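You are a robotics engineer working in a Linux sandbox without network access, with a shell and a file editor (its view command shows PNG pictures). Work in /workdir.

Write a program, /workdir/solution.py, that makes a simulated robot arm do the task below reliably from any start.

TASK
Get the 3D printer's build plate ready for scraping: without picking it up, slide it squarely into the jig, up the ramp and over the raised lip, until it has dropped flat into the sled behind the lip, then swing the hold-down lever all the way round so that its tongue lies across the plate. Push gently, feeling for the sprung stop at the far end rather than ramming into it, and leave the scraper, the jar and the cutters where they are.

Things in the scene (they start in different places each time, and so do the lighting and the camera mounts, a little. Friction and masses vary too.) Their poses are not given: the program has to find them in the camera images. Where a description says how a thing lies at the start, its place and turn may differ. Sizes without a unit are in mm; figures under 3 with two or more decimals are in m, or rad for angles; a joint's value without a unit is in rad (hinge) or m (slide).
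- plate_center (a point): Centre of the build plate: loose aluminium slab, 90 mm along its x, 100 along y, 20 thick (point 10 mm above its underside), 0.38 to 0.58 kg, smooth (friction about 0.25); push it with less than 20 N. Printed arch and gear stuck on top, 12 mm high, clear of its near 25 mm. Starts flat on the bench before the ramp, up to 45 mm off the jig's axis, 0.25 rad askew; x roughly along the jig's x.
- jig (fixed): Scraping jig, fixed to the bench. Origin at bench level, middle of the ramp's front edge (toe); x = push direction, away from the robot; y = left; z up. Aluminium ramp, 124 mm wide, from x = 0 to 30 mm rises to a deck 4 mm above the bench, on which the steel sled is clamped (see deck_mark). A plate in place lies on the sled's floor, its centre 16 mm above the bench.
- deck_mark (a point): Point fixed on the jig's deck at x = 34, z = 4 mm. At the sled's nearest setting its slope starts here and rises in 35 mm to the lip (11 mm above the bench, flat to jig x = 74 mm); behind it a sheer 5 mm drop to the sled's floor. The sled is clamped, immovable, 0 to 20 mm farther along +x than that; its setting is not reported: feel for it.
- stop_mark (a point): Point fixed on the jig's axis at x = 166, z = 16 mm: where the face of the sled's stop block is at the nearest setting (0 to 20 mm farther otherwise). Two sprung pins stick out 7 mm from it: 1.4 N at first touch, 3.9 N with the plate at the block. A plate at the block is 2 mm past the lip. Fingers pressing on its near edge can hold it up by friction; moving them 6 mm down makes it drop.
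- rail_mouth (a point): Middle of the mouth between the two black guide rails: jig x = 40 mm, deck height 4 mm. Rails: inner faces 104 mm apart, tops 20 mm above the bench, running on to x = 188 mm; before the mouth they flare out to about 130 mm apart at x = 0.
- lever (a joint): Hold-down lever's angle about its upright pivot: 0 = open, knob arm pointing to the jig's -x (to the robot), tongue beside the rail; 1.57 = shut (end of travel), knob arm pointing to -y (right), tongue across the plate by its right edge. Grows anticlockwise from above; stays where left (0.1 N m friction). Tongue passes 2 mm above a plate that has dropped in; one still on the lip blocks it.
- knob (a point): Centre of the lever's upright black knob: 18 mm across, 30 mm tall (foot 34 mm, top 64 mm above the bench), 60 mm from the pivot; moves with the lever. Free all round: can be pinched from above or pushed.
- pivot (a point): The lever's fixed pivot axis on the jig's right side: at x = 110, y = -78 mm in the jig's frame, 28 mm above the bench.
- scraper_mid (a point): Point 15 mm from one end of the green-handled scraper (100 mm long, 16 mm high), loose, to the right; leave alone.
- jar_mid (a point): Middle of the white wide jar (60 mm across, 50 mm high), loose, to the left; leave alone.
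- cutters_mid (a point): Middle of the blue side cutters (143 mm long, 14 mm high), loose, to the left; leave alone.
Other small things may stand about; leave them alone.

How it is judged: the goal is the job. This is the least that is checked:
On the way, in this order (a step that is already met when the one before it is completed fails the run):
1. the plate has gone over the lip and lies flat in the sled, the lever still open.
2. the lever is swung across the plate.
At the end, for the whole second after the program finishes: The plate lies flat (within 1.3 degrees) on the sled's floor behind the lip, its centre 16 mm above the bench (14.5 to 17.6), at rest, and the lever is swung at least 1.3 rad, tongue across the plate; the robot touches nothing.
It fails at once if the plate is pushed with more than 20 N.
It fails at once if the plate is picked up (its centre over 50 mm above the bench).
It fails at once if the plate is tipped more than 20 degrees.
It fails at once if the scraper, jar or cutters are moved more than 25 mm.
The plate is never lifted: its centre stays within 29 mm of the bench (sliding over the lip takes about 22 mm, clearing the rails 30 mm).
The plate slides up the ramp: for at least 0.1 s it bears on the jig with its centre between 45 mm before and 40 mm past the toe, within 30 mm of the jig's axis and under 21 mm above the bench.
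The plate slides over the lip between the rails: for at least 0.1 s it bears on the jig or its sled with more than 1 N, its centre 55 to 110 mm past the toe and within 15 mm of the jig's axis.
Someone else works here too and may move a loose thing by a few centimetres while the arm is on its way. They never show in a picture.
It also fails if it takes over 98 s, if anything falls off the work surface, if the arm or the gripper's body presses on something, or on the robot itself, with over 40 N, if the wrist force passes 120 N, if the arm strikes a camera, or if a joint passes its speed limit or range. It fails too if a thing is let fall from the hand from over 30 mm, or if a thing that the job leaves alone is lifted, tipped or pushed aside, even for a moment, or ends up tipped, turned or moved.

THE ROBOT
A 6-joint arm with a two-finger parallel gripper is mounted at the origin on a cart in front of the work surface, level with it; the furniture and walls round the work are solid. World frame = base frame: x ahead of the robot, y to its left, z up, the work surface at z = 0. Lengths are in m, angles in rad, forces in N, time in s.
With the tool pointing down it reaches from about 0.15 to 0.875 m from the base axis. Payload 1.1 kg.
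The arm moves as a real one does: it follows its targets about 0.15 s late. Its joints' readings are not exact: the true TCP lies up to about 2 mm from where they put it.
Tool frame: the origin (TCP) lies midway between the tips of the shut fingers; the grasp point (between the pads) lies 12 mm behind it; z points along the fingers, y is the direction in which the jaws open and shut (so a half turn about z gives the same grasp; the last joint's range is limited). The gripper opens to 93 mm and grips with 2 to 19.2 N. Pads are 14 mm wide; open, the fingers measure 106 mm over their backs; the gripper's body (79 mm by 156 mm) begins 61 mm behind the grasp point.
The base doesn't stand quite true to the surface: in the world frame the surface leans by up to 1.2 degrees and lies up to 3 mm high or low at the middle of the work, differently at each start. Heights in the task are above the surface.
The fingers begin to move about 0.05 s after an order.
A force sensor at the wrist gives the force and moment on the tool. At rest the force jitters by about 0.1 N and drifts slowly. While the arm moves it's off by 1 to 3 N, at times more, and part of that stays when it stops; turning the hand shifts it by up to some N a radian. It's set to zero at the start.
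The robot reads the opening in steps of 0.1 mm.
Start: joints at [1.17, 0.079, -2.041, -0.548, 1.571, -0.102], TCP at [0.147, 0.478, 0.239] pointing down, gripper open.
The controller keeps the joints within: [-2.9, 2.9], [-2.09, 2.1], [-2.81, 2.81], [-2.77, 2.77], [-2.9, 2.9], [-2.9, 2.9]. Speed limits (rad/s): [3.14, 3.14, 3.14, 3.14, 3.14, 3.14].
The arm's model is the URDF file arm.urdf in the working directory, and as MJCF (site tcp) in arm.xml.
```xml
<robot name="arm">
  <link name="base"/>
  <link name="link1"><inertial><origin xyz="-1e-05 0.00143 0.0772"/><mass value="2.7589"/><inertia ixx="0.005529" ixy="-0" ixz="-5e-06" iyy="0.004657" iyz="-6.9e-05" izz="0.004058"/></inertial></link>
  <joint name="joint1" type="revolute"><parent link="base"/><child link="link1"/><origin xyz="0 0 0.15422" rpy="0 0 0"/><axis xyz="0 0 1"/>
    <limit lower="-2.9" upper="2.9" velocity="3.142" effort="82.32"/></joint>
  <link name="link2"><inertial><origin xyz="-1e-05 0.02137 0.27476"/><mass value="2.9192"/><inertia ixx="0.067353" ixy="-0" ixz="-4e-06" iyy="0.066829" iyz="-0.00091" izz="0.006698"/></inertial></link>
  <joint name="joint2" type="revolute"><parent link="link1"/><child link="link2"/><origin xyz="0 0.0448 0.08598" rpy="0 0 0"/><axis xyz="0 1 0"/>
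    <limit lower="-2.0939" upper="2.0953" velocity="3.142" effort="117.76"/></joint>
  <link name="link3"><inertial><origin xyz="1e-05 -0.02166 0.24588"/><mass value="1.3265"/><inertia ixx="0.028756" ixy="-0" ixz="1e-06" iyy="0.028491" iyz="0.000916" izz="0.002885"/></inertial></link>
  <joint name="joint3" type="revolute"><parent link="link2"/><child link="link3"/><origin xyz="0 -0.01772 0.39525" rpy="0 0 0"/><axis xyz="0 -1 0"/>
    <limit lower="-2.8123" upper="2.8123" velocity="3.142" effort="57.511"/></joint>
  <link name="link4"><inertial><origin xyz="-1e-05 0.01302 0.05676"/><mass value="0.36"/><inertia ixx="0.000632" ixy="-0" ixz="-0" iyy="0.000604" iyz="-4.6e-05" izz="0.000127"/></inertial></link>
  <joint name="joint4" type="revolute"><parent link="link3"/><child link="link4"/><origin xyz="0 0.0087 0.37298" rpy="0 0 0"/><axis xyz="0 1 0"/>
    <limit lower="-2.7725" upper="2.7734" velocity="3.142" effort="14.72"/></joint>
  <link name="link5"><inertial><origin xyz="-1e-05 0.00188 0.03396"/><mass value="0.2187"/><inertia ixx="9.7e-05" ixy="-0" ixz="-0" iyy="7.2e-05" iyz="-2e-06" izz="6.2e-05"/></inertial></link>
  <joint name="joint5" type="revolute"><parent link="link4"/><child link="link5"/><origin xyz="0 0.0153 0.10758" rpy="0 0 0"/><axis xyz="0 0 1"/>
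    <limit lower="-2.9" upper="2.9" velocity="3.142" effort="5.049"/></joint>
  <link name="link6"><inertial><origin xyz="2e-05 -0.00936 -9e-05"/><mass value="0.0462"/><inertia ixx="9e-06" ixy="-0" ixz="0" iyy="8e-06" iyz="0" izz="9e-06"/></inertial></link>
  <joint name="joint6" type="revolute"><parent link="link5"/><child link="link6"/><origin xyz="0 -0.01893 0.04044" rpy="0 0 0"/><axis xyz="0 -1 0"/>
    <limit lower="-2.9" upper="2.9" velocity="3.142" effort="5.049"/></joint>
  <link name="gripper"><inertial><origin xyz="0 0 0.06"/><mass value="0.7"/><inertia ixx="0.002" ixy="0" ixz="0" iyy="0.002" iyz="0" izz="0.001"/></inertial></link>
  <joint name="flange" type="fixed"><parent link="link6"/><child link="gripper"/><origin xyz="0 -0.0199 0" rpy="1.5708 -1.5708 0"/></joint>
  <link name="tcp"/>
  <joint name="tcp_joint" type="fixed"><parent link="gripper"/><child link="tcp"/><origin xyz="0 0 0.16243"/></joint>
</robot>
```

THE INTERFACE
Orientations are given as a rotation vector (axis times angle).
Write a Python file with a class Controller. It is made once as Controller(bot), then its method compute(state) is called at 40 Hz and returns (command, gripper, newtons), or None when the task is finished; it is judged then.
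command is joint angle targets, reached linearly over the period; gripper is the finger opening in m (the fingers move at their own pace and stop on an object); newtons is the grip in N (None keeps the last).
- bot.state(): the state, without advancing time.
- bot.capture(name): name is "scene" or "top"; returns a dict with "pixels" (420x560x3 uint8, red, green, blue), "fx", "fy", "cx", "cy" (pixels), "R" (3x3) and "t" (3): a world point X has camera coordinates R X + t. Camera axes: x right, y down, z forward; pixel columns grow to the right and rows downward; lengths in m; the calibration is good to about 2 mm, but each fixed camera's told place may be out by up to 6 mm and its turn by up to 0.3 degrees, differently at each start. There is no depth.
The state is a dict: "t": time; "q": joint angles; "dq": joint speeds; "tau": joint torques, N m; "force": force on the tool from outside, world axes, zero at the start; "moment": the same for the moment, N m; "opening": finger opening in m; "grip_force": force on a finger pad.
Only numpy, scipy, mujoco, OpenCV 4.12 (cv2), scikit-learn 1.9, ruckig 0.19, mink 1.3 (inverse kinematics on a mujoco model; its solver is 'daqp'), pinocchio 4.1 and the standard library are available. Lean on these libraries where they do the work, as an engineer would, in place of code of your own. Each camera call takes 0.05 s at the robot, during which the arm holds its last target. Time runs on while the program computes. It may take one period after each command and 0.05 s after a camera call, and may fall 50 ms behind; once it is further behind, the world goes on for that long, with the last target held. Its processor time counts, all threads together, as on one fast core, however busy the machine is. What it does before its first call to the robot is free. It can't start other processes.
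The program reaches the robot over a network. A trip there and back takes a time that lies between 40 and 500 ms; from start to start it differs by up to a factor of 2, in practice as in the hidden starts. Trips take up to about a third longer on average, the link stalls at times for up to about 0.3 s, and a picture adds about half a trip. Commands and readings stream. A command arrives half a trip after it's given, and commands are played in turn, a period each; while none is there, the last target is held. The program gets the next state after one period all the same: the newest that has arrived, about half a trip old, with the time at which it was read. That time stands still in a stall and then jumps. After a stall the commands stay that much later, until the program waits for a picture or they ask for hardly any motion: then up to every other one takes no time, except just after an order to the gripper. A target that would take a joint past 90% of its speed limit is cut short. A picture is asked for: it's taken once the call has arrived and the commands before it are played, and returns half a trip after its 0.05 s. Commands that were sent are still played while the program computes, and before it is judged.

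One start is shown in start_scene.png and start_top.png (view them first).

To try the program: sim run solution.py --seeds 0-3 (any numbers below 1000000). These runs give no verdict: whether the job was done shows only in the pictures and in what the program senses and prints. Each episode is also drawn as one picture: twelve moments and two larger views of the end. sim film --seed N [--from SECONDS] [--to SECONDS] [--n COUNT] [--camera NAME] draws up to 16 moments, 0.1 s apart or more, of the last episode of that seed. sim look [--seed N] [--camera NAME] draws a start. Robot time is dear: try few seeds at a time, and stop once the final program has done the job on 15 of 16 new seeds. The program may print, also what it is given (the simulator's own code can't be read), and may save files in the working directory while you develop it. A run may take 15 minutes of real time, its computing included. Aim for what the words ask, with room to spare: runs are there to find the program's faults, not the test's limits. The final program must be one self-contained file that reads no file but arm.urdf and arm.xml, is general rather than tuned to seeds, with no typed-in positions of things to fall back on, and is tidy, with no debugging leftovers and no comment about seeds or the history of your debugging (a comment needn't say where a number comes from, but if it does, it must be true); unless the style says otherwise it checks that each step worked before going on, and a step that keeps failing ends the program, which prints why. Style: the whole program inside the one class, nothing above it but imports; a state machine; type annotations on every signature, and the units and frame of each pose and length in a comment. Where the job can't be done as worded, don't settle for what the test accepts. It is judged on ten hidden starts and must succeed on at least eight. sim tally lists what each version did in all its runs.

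View /workdir/start_scene.png

View /workdir/start_top.png

```bash
cd /workdir; ls -la; cat arm.xml; sim --help; sim run --help; sim film --help; sim look --help; nproc
```

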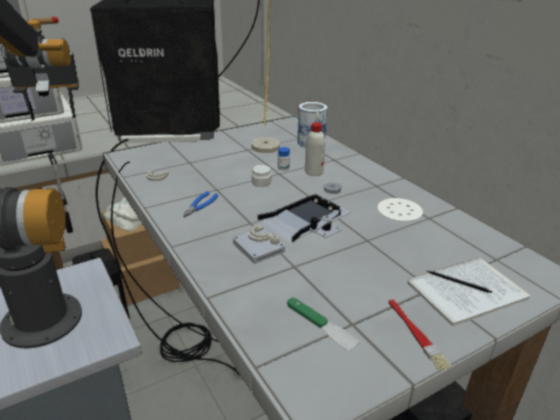

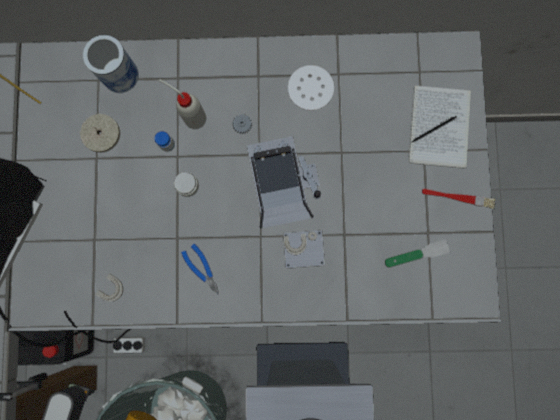

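```text
total 668
drwxr-xr-x  3 agent agent   4096 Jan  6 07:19 .
drwxr-xr-x 23 root  root    4096 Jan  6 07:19 ..
-rw-r--r--  1 agent agent   3030 Jan  1  1970 arm.urdf
-rw-r--r--  1 agent agent   2072 Jan  1  1970 arm.xml
drwxr-xr-x  2 agent agent   4096 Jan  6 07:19 pics
-rw-r--r--  1 agent agent 298225 Jan  1  1970 start_scene.png
-rw-r--r--  1 agent agent 362751 Jan  1  1970 start_top.png
<mujoco model="arm">
  <compiler angle="radian" eulerseq="XYZ"/>
  <worldbody>
    <body name="link1" pos="0 0 0.15422" euler="0 0 0">
      <joint name="joint1" axis="0 0 1" range="-2.9 2.9" armature="1.62"/>
      <inertial pos="-1e-05 0.00143 0.0772" mass="2.7589" fullinertia="0.005529 0.004657 0.004058 -0 -5e-06 -6.9e-05"/>
      <body name="link2" pos="0 0.0448 0.08598" euler="0 0 0">
        <joint name="joint2" axis="0 1 0" range="-2.0939 2.0953" armature="2.55"/>
        <inertial pos="-1e-05 0.02137 0.27476" mass="2.9192" fullinertia="0.067353 0.066829 0.006698 -0 -4e-06 -0.00091"/>
        <body name="link3" pos="0 -0.01772 0.39525" euler="0 0 0">
          <joint name="joint3" axis="0 -1 0" range="-2.8123 2.8123" armature="0.555"/>
          <inertial pos="1e-05 -0.02166 0.24588" mass="1.3265" fullinertia="0.028756 0.028491 0.002885 -0 1e-06 0.000916"/>
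          <body name="link4" pos="0 0.0087 0.37298" euler="0 0 0">
            <joint name="joint4" axis="0 1 0" range="-2.7725 2.7734" armature="0.103"/>
            <inertial pos="-1e-05 0.01302 0.05676" mass="0.36" fullinertia="0.000632 0.000604 0.000127 -0 -0 -4.6e-05"/>
            <body name="link5" pos="0 0.0153 0.10758" euler="0 0 0">
              <joint name="joint5" axis="0 0 1" range="-2.9 2.9" armature="0.015"/>
              <inertial pos="-1e-05 0.00188 0.03396" mass="0.2187" fullinertia="9.7e-05 7.2e-05 6.2e-05 -0 -0 -2e-06"/>
              <body name="link6" pos="0 -0.01893 0.04044" euler="0 0 0">
                <joint name="joint6" axis="0 -1 0" range="-2.9 2.9" armature="0.00905"/>
                <inertial pos="2e-05 -0.00936 -9e-05" mass="0.0462" fullinertia="9e-06 8e-06 9e-06 -0 0 0"/>
                <body name="gripper" pos="0 -0.0199 0" euler="1.5708 -1.5708 0">
                  <inertial pos="0 0 0.060" mass="0.7" diaginertia="0.002 0.002 0.001"/>
                  <site name="tcp" pos="0 0 0.16243"/>
                </body>
              </body>
            </body>
          </body>
        </body>
      </body>
    </body>
  </worldbody>
</mujoco>usage: sim [-h] {run,look,film,tally} ...

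positional arguments:
  {run,look,film,tally}

options:
  -h, --help            show this help message and exit
usage: sim run [-h] [--seeds SEEDS] [--film] program

positional arguments:
  program

options:
  -h, --help     show this help message and exit
  --seeds SEEDS
  --film
usage: sim film [-h] [--seed SEED] [--from START] [--to STOP] [--n N]
                [--camera CAMERA]

options:
  -h, --help       show this help message and exit
  --seed SEED
  --from START
  --to STOP
  --n N
  --camera CAMERA
usage: sim look [-h] [--seed SEED] [--camera CAMERA]

options:
  -h, --help       show this help message and exit
  --seed SEED
  --camera CAMERA
4
```

```bash
cd /workdir; for s in 0 1; do sim look --seed $s --camera top; sim look --seed $s --camera scene; done; ls pics; python -c "
import cv2,numpy as np
a=cv2.imread('start_top.png');b=cv2.imread('start_scene.png');print(a.shape)
a=cv2.resize(a[125:285,220:360],None,fx=6,fy=6,interpolation=cv2.INTER_CUBIC)
b=cv2.resize(b[150:310,220:360],None,fx=6,fy=6,interpolation=cv2.INTER_CUBIC)
cv2.imwrite('z.png',np.hstack([a,b]))"
```

View /workdir/z.png

```text
picture: /workdir/pics/look_1.png
picture: /workdir/pics/look_2.png
picture: /workdir/pics/look_3.png
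picture: /workdir/pics/look_4.png
look_1.png
look_2.png
look_3.png
look_4.png
(420, 560, 3)
```

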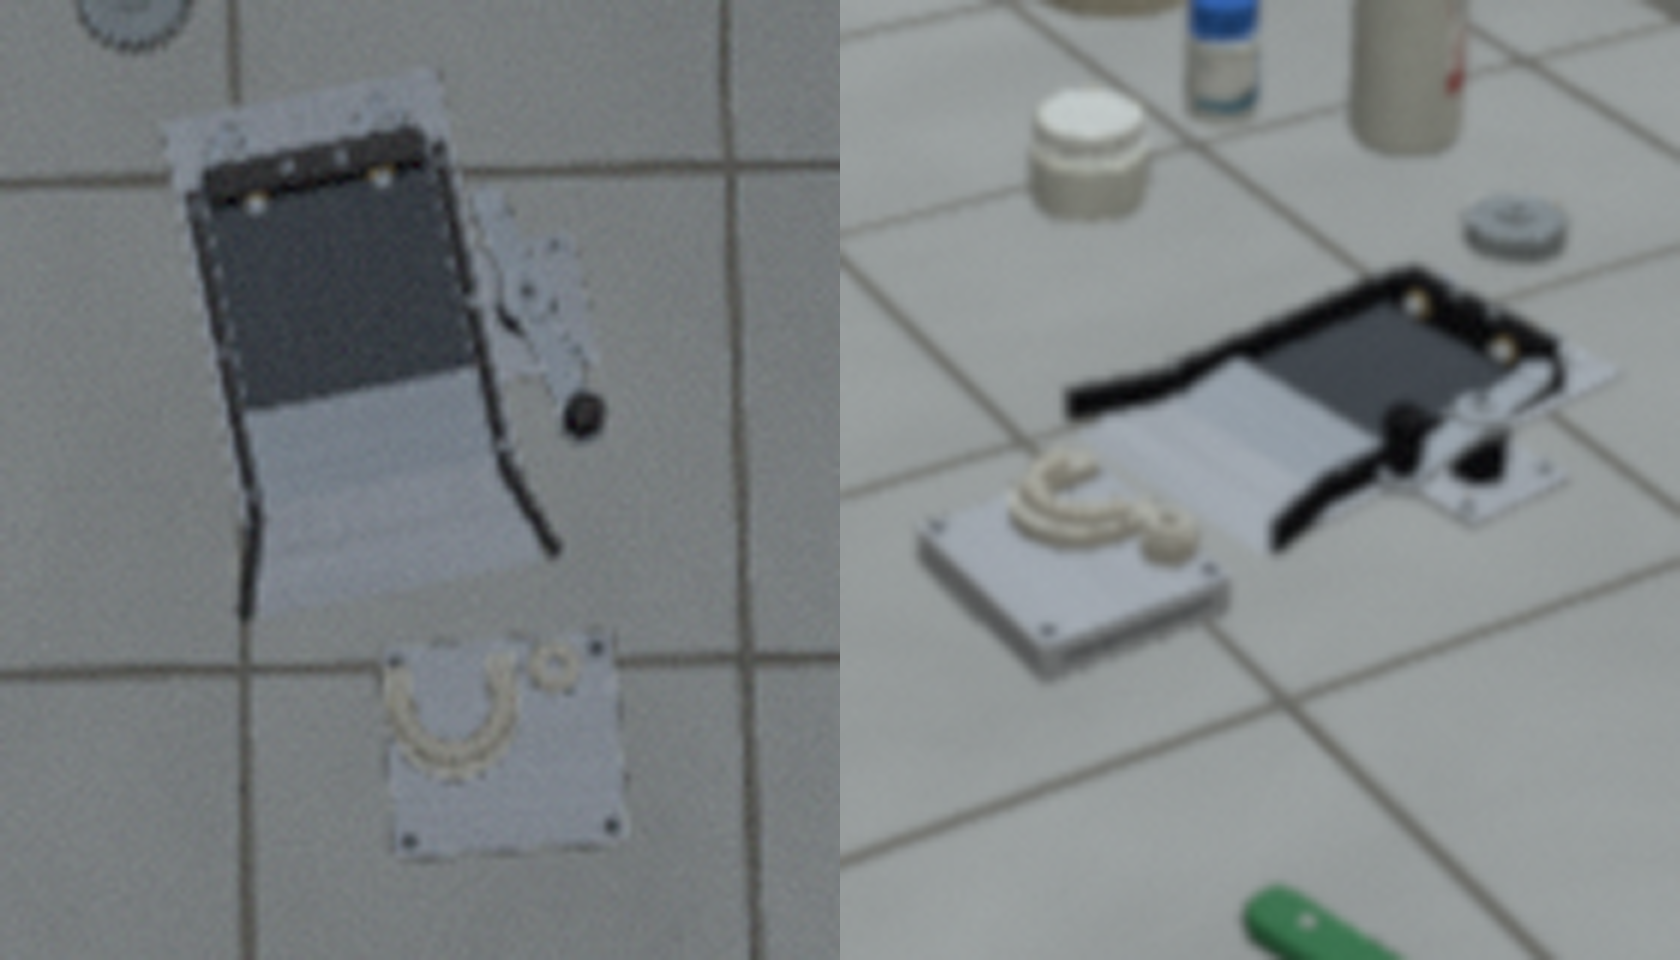

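```bash
cd /workdir; mkdir -p data; cat > cap.py <<'E'
import numpy as np, pickle, time, os
class Controller:
    def __init__(s,bot):
        s.bot=bot
        d={'top':[],'scene':[]}
        t0=bot.state()['t']
        for n in ['top','scene','top','top']:
            d[n].append(bot.capture(n))
        st=bot.state(); print(t0,st['t'], d['top'][0]['fx'], -d['top'][0]['R'].T@d['top'][0]['t'], -d['scene'][0]['R'].T@d['scene'][0]['t'],d['scene'][0]['fx'])
        pickle.dump(d,open('data/c_%d.pkl'%time.time_ns(),'wb'))
    def compute(s,st): return None
E
time sim run cap.py --seeds 0-9; ls data pics
```

```text
seed 0: ran (2.11 s)
  peaks (forces smoothed over 0.04 s; joint_speed as a share of its limit): {'wrist_N': 0.01, 'joint_speed': 0.0}
  printed:
    0.0 0.7167 535.3424339197967 [0.41526882 0.05159286 1.36893286] [ 0.02693144 -0.8805631   0.64456736] 480.4590348975972
seed 1: ran (1.92 s)
  peaks (forces smoothed over 0.04 s; joint_speed as a share of its limit): {'wrist_N': 0.03, 'joint_speed': 0.0}
  printed:
    0.0 0.5833 535.3424339197967 [0.43713787 0.05763275 1.36380127] [ 0.0538001  -0.85422525  0.66411876] 480.4590348975972
seed 2: ran (2.12 s)
  peaks (forces smoothed over 0.04 s; joint_speed as a share of its limit): {'wrist_N': 0.05, 'joint_speed': 0.0}
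  printed:
    0.0 0.775 535.3424339197967 [0.39595217 0.02932994 1.389153  ] [ 0.01974221 -0.88268939  0.64521501] 480.4590348975972
seed 3: ran (2.09 s)
  peaks (forces smoothed over 0.04 s; joint_speed as a share of its limit): {'wrist_N': 0.02, 'joint_speed': 0.0}
  printed:
    0.0 0.75 535.3424339197967 [0.38864314 0.04022853 1.37972856] [ 0.01859095 -0.86572796  0.64646842] 480.4590348975972
seed 4: ran (2.13 s)
  peaks (forces smoothed over 0.04 s; joint_speed as a share of its limit): {'wrist_N': 0.04, 'joint_speed': 0.0}
  printed:
    0.0 0.775 535.3424339197967 [0.43243438 0.06013719 1.36275482] [ 0.04559428 -0.84808332  0.68838876] 480.4590348975972
seed 5: ran (2.11 s)
  peaks (forces smoothed over 0.04 s; joint_speed as a share of its limit): {'wrist_N': 0.05, 'joint_speed': 0.0}
  printed:
    0.0 0.7667 535.3424339197967 [0.39036267 0.03103133 1.38863892] [ 0.03195358 -0.85640478  0.63835518] 480.4590348975972
seed 6: ran (1.92 s)
  peaks (forces smoothed over 0.04 s; joint_speed as a share of its limit): {'wrist_N': 0.01, 'joint_speed': 0.0}
  printed:
    0.0 0.5917 535.3424339197967 [0.41753656 0.03214341 1.39138157] [ 0.05402947 -0.84718305  0.68471594] 480.4590348975972
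seed 7: ran (2.12 s)
  peaks (forces smoothed over 0.04 s; joint_speed as a share of its limit): {'wrist_N': 0.04, 'joint_speed': 0.0}
  printed:
    0.0 0.775 535.3424339197967 [0.40257253 0.04432459 1.35723264] [ 0.00749904 -0.87713065  0.63156179] 480.4590348975972
seed 8: ran (2.19 s)
  peaks (forces smoothed over 0.04 s; joint_speed as a share of its limit): {'wrist_N': 0.03, 'joint_speed': 0.0}
  printed:
    0.0 0.8333 535.3424339197967 [0.39970143 0.06392791 1.38158082] [ 0.0162208  -0.85512285  0.67813161] 480.4590348975972
seed 9: ran (1.91 s)
  peaks (forces smoothed over 0.04 s; joint_speed as a share of its limit): {'wrist_N': 0.04, 'joint_speed': 0.0}
  printed:
    0.0 0.575 535.3424339197967 [0.40534298 0.05989724 1.38927241] [ 0.0327144  -0.83678057  0.66483831] 480.4590348975972
10 run
data:
c_1799220041460419136.pkl
c_1799220041629483617.pkl
c_1799220042331923739.pkl
c_1799220042704503655.pkl
c_1799220048432629792.pkl
c_1799220048767805862.pkl
c_1799220049452008132.pkl
c_1799220049868591790.pkl
c_1799220055540968867.pkl
c_1799220055730209612.pkl

pics:
look_1.png
look_2.png
look_3.png
look_4.png

real	0m20.678s
user	0m0.039s
sys	0m0.004s
```

```bash
cd /workdir; cat > v0.py <<'E'
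import pickle,glob,cv2,numpy as np
D=[pickle.load(open(f,'rb')) for f in sorted(glob.glob('data/c_*.pkl'))]
def ortho(c,img,z,x0,x1,y0,y1,res):
    X,Y=np.meshgrid(np.arange(x1,x0,-res),np.arange(y1,y0,-res),indexing='ij')
    P=np.stack([X,Y,np.full_like(X,z)],-1)@c['R'].T+c['t']
    return cv2.remap(img,(c['fx']*P[...,0]/P[...,2]+c['cx']).astype('f4'),(c['fy']*P[...,1]/P[...,2]+c['cy']).astype('f4'),cv2.INTER_CUBIC)
if __name__=='__main__':
  for n in ['top','scene']:
    T=[ortho(d[n][0],np.mean([c['pixels'] for c in d[n]],0).astype('f4'),0.02,0.3,0.82,-0.18,0.22,0.001) for d in D]
    cv2.imwrite(n+'.png',np.vstack([np.hstack(T[:5]),np.hstack(T[5:10])])[...,::-1]*1.3)
  print(D[0]['top'][0]['cx'],D[0]['top'][0]['cy'],D[0]['top'][0].keys())
E
python v0.py
```

View /workdir/top.png

View /workdir/scene.png

```text
280.2057304743202 214.07532855384315 dict_keys(['pixels', 'fx', 'fy', 'cx', 'cy', 'R', 't'])
[ WARN:0@0.324] global loadsave.cpp:1063 imwrite_ Unsupported depth image for selected encoder is fallbacked to CV_8U.
```

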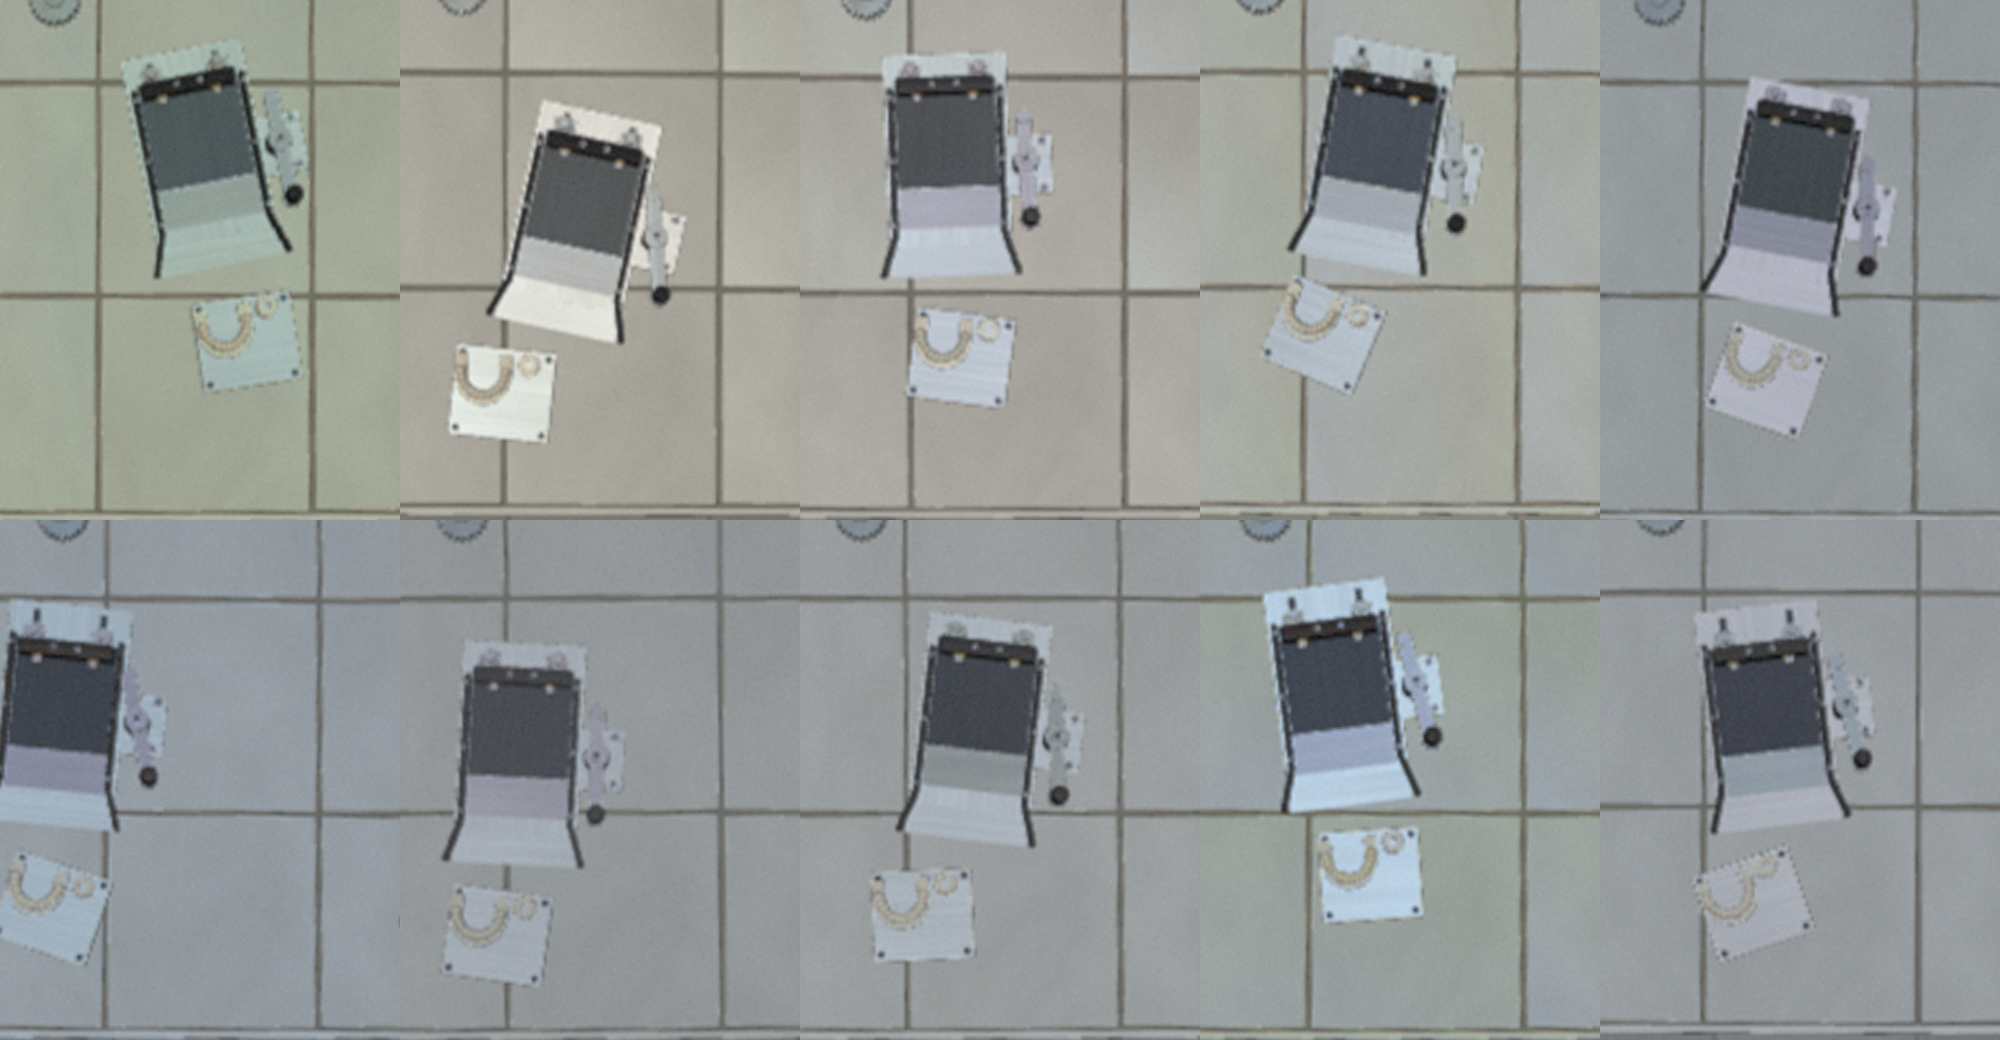

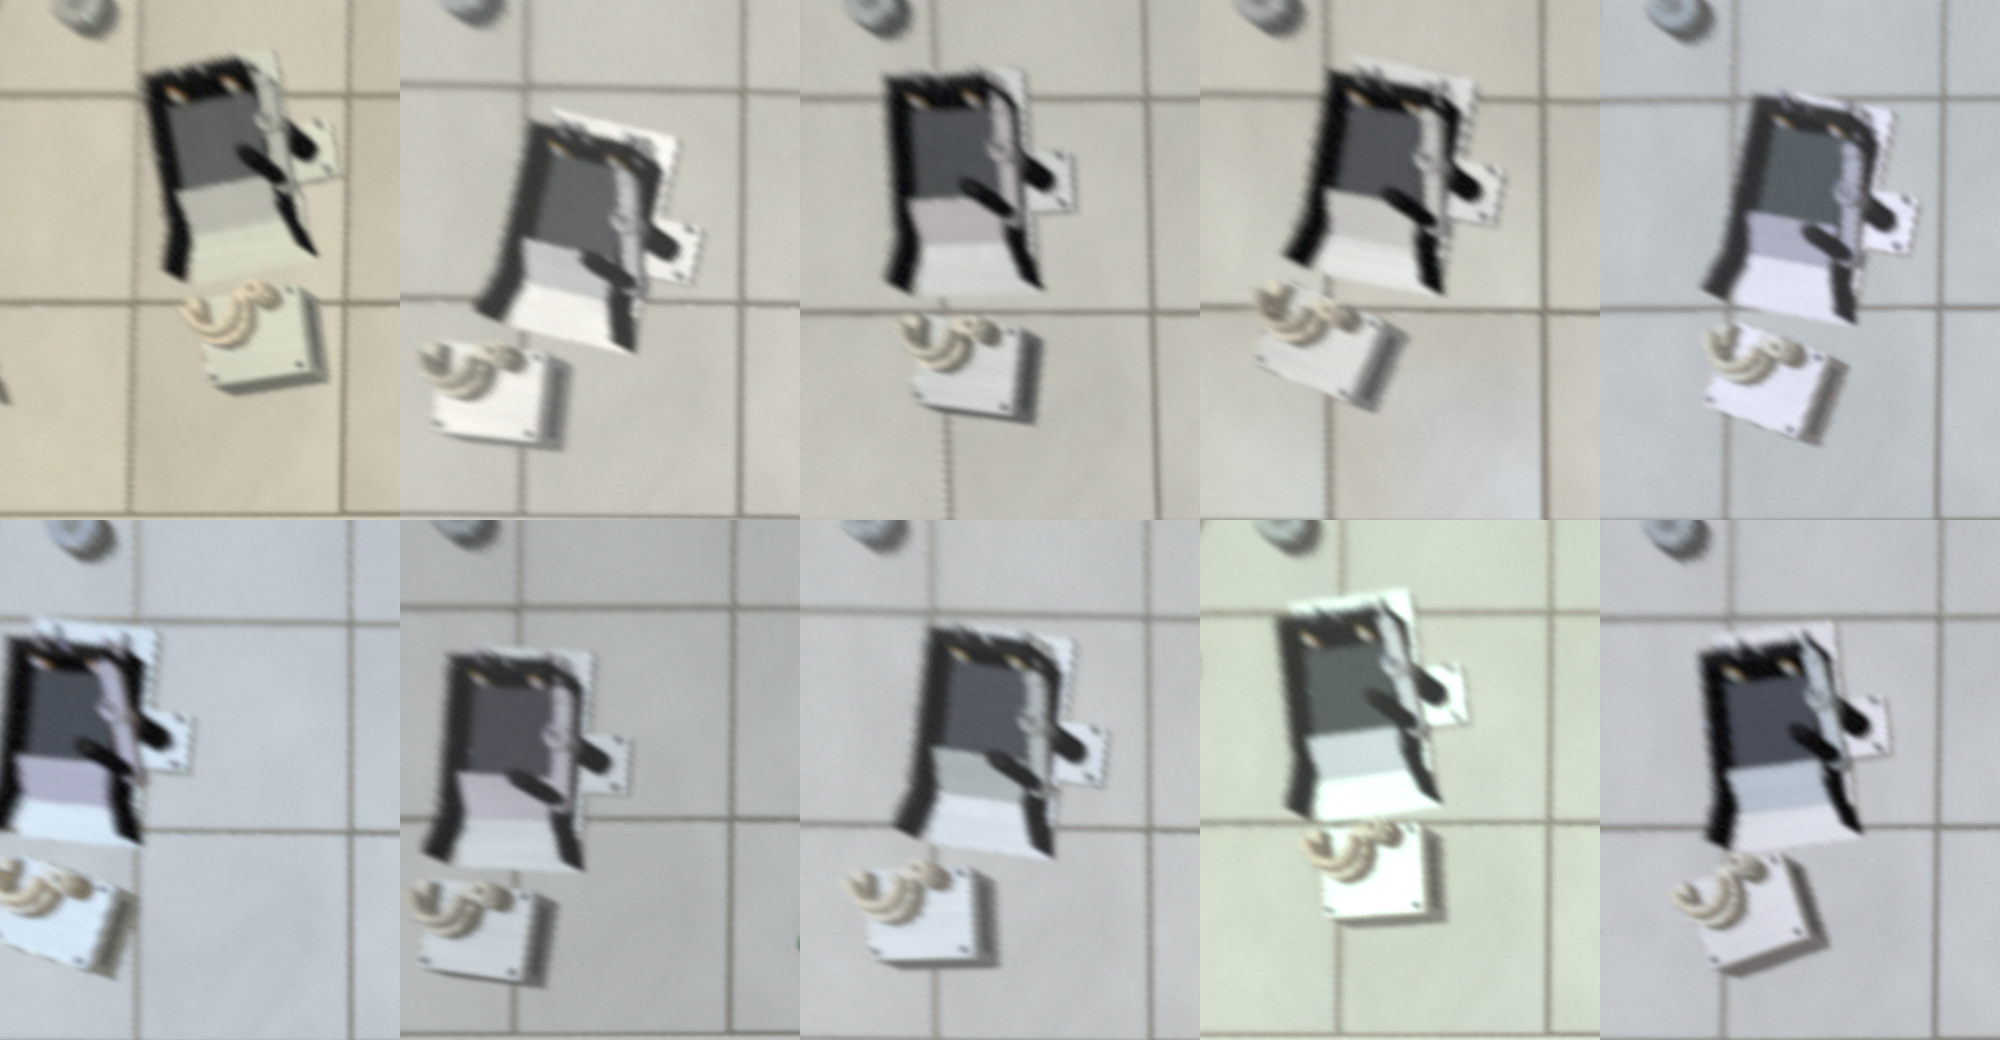

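```bash
cd /workdir; cat > v1.py <<'E'
from v0 import *
from scipy import ndimage, optimize
import time
def samp(c,img,P,order=1):
    P=P@c['R'].T+c['t']
    return ndimage.map_coordinates(img,[c['fy']*P[...,1]/P[...,2]+c['cy'],c['fx']*P[...,0]/P[...,2]+c['cx']],order=order,mode='nearest')
def place(p,L):
    c,s=np.cos(p[2]),np.sin(p[2]); L=np.asarray(L,float)
    return np.stack([p[0]+c*L[...,0]-s*L[...,1],p[1]+s*L[...,0]+c*L[...,1],L[...,2]],-1)
def patch(c,img,p,x0,x1,y0,y1,res,z=.02):
    X,Y=np.meshgrid(np.arange(x1,x0-1e-9,-res),np.arange(y1,y0-1e-9,-res),indexing='ij')
    P=place(p,np.stack([X,Y,X*0+z],-1))
    return np.stack([samp(c,img[...,k],P,3) for k in range(3)],-1)
# rough guesses off the mosaic: flare tips L,R ; plate holes near-left, near-right
tips=[(157,277,290,251),(490,314,621,343),(885,277,1020,273),(1291,250,1424,274),(1704,290,1837,315),(-15,820,117,830),(446,860,581,867),(899,829,1032,846),(1285,811,1419,795),(1714,832,1849,816)]
holes=[(209,385,295,373),(455,427,541,435),(913,390,1000,400),(1268,352,1347,386),(1713,401,1793,430),None,(448,968,534,979),(881,954,966,950),(1329,914,1415,910),(1728,953,1807,926)]
def w(i,u,v): return np.array([.82-(v-520*(i//5))*.001,.22-(u-400*(i%5))*.001])
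A=[];B=[]
for i,d in enumerate(D):
    c=d['top'][0];img=np.mean([k['pixels'] for k in d['top']],0);g=ndimage.gaussian_filter(img.mean(2),.6)
    a,b=w(i,*tips[i][:2]),w(i,*tips[i][2:]);p=[*(a+b)/2,np.arctan2(-(a-b)[0],(a-b)[1])]
    L=[[x,s*np.interp(x,[0,.04],[.068,.055]),.014] for x in np.arange(0,.188,.002) for s in(-1,1)]
    p=optimize.minimize(lambda p:samp(c,g,place(p,L)).mean(),p,method='Nelder-Mead',options=dict(initial_simplex=p+np.vstack([np.zeros(3),np.diag([.002,.002,.02])]),xatol=1e-5)).x
    A.append(patch(c,img,p,-.02,.24,-.12,.09,.00025))
    if holes[i]:
        a,b=w(i,*holes[i][:2]),w(i,*holes[i][2:]);y=np.arctan2(-(a-b)[0],(a-b)[1]);q=[*((a+b)/2+.038*np.array([np.cos(y),np.sin(y)])),y]
        L=[[-.038,.043,.02],[-.038,-.043,.02],[.038,-.043,.02]]
        q=optimize.minimize(lambda p:samp(c,g,place(p,L),3).mean(),q,method='Nelder-Mead',options=dict(initial_simplex=q+np.vstack([np.zeros(3),np.diag([.001,.001,.02])]),xatol=1e-5)).x
        B.append(patch(c,img,q,-.065,.065,-.065,.065,.000125))
    print(p,q)
A=np.mean(A,0);B=np.mean(B,0)
cv2.imwrite('z.png',np.clip(np.hstack([A*1.4,(B-90)*3.5])[...,::-1],0,255).astype('u1'))
E
python v1.py
```

View /workdir/z.png

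```text
[ 0.55749395 -0.0030576   0.19689234] [ 0.47910338 -0.02625027  0.15219016]
[ 0.49349407  0.06553545 -0.21561989] [ 0.42697358  0.11836803 -0.10148472]
[0.54730196 0.06905965 0.03659204] [ 0.46257722  0.05975892 -0.13248277]
[ 0.56012228  0.06326596 -0.17972653] [ 0.48622617  0.09805525 -0.40414942]
[ 0.51800762  0.05084515 -0.18862192] [ 0.43983039  0.05450047 -0.35122404]
[ 0.51802671  0.17182341 -0.09657478] [ 0.43983039  0.05450047 -0.35122404]
[ 0.47830377  0.10772817 -0.05106105] [ 0.40519888  0.12378714 -0.13631662]
[ 0.50320959  0.05522101 -0.11734388] [0.42557373 0.09782805 0.04200666]
[0.538432   0.06939039 0.12650714] [0.46573249 0.05029657 0.0621089 ]
[0.51745535 0.03964022 0.11964936] [0.43662542 0.06746376 0.3287749 ]
```

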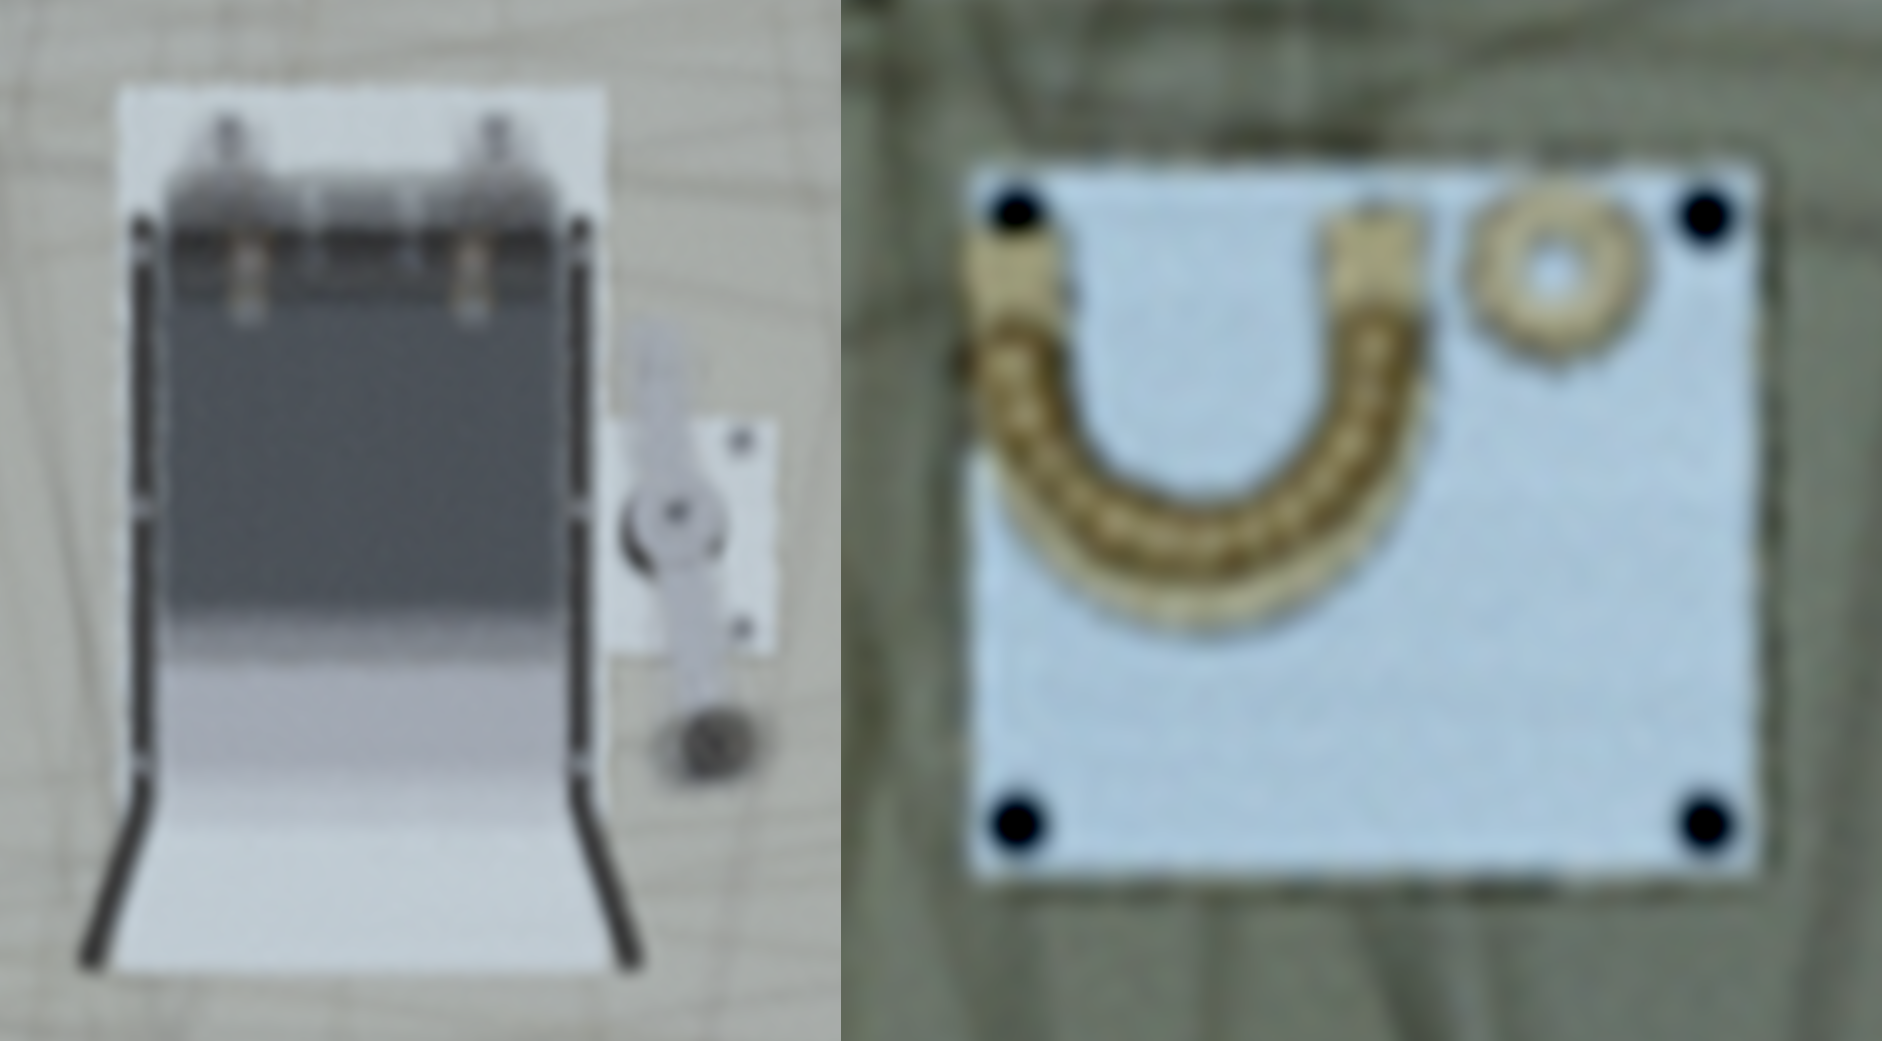

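```bash
cd /workdir; python -c "
import mujoco,numpy as np
m=mujoco.MjModel.from_xml_path('arm.xml');d=mujoco.MjData(m);d.qpos[:]=[1.17, 0.079, -2.041, -0.548, 1.571, -0.102];mujoco.mj_forward(m,d);print(d.site_xpos,d.site_xmat.reshape(3,3).round(3),d.xpos)"
mkdir -p src; cat > src/base.py <<'E'
from collections import deque
from typing import Any, Callable, Generator, Optional

import cv2
import mink
import mujoco
import numpy as np
from ruckig import InputParameter, Ruckig, Synchronization, Trajectory
from scipy import ndimage, optimize


class Controller:
    DT = 0.025

    def __init__(self, bot: Any) -> None:
        self.bot = bot
        model = mujoco.MjModel.from_xml_path("arm.xml")
        self.ik = mink.Configuration(model)
        self.fk = mink.Configuration(model)
        self.ik_task = mink.FrameTask("tcp", "site", position_cost=1.0, orientation_cost=0.3)
        self.state = bot.state()
        self.ik.update(np.array(self.state["q"]))
        self.target = self.tool_pose()
        self.opening = float(self.state["opening"])
        self.machine = self.run()

    def compute(self, state):
        self.state = state
        try:
            next(self.machine)
        except StopIteration:
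            return None
        return self.joints(self.target), self.opening, 19.0

    def tool_pose(self):
        self.fk.update(np.array(self.state["q"]))
        tcp = self.fk.get_transform_frame_to_world("tcp", "site")
        jaw = tcp.rotation().as_matrix()[:, 1]
        return np.append(tcp.translation(), np.arctan2(-jaw[0], jaw[1]))

    def joints(self, pose):
        turn = mink.SO3.from_z_radians(pose[3]) @ mink.SO3.from_y_radians(np.pi)
        self.ik_task.set_target(mink.SE3.from_rotation_and_translation(turn, pose[:3]))
        for _ in range(2):
            self.ik.integrate_inplace(mink.solve_ik(self.ik, [self.ik_task], self.DT, "daqp", 1e-9), self.DT)
        return self.ik.q.copy()

    def line(self, goal, speed):
        inp = InputParameter(4)
        inp.current_position, inp.target_position = list(self.target), list(goal)
        inp.max_velocity = [speed] * 3 + [1.2]
        inp.max_acceleration = [0.6] * 3 + [3.0]
        inp.max_jerk = [4.0] * 3 + [20.0]
        inp.synchronization = Synchronization.Phase
        path = Trajectory(4)
        Ruckig(4).calculate(inp, path)
        return [np.array(path.at_time(min(t, path.duration))[0]) for t in np.arange(self.DT, path.duration + self.DT, self.DT)]
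E
cat src/base.py - > exp1.py <<'E'
    def go(s,g,v):
        for p in s.line(np.array(g),v):
            s.target=p; yield
    def wait(s,t):
        for _ in range(int(t/s.DT)): yield
    def snap(s):
        s.pics.append([s.bot.capture('top'),s.bot.capture('scene'),s.tool_pose()])
    def run(s):
        import pickle
        s.pics=[];L=[]
        for _ in s.run2():
            L.append([s.state['t'],*s.target,*s.tool_pose(),*s.state['force'],*s.state['moment'],s.state['opening']]); yield
        pickle.dump((np.array(L),s.pics),open('data/exp1.pkl','wb'))
    def run2(s):
        print(s.target)
        s.opening=.05
        yield from s.go([.33,0,.12,0],.3); yield from s.wait(.6); s.snap()
        yield from s.go([.38,-.03,.05,0],.2); yield from s.wait(.6); s.snap()
        yield from s.go([.38,-.03,.014,0],.05); yield from s.wait(.6); s.snap()
        f0=s.state['force'][2]
        for p in s.line(np.array([.38,-.03,-.01,0]),.006):
            s.target=p; yield
            if s.state['force'][2]-f0>4: break
        yield from s.wait(1.)
        yield from s.go([.38,-.03,.01,0],.02); yield from s.wait(.6)
        yield from s.go([.40,-.03,.01,0],.01); yield from s.wait(.6)
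        yield from s.go([.405,-.03,.01,0],.002); yield from s.wait(.6)
        yield from s.go([.39,-.03,.06,0],.1)
        yield from s.go([.47,-.11,.06,np.pi/2],.2); yield from s.wait(.6); s.snap()
        yield from s.go([.47,.07,.06,np.pi/2],.2); yield from s.wait(.6); s.snap()
E
```

```text
[[0.14687402 0.47764993 0.23808064]] [[ 0.294  0.956 -0.001]
 [ 0.956 -0.294 -0.001]
 [-0.001 -0.    -1.   ]] [[ 0.          0.          0.        ]
 [ 0.          0.          0.15422   ]
 [-0.04124963  0.0174788   0.2402    ]
 [-0.01276421  0.03928562  0.63421726]
 [ 0.10334412  0.33559809  0.43951865]
 [ 0.13122912  0.44062169  0.43938916]
 [ 0.14699441  0.47783734  0.4204105 ]
 [ 0.14698133  0.47781686  0.40051052]]
```

```bash
cd /workdir; python -c "
from v0 import *
for d in D: c=d['top'][0];print(-c['R'].T@c['t'])"
sed -i 's/from_y_radians(np.pi)/from_x_radians(np.pi)/; s/np.arctan2(-jaw\[0\], jaw\[1\])/np.arctan2(jaw[0], -jaw[1])/' exp1.py src/base.py
sed -i 's/\[.40,-.03,.01,0\],.01/[.44,-.03,.01,0],.02/; s/\[.405,-.03,.01,0\]/[.445,-.03,.01,0]/' exp1.py
```

```text
[0.43713787 0.05763275 1.36380127]
[0.41526882 0.05159286 1.36893286]
[0.38864314 0.04022853 1.37972856]
[0.39595217 0.02932994 1.389153  ]
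[0.43243438 0.06013719 1.36275482]
[0.39036267 0.03103133 1.38863892]
[0.41753656 0.03214341 1.39138157]
[0.40257253 0.04432459 1.35723264]
[0.39970143 0.06392791 1.38158082]
[0.40534298 0.05989724 1.38927241]
```

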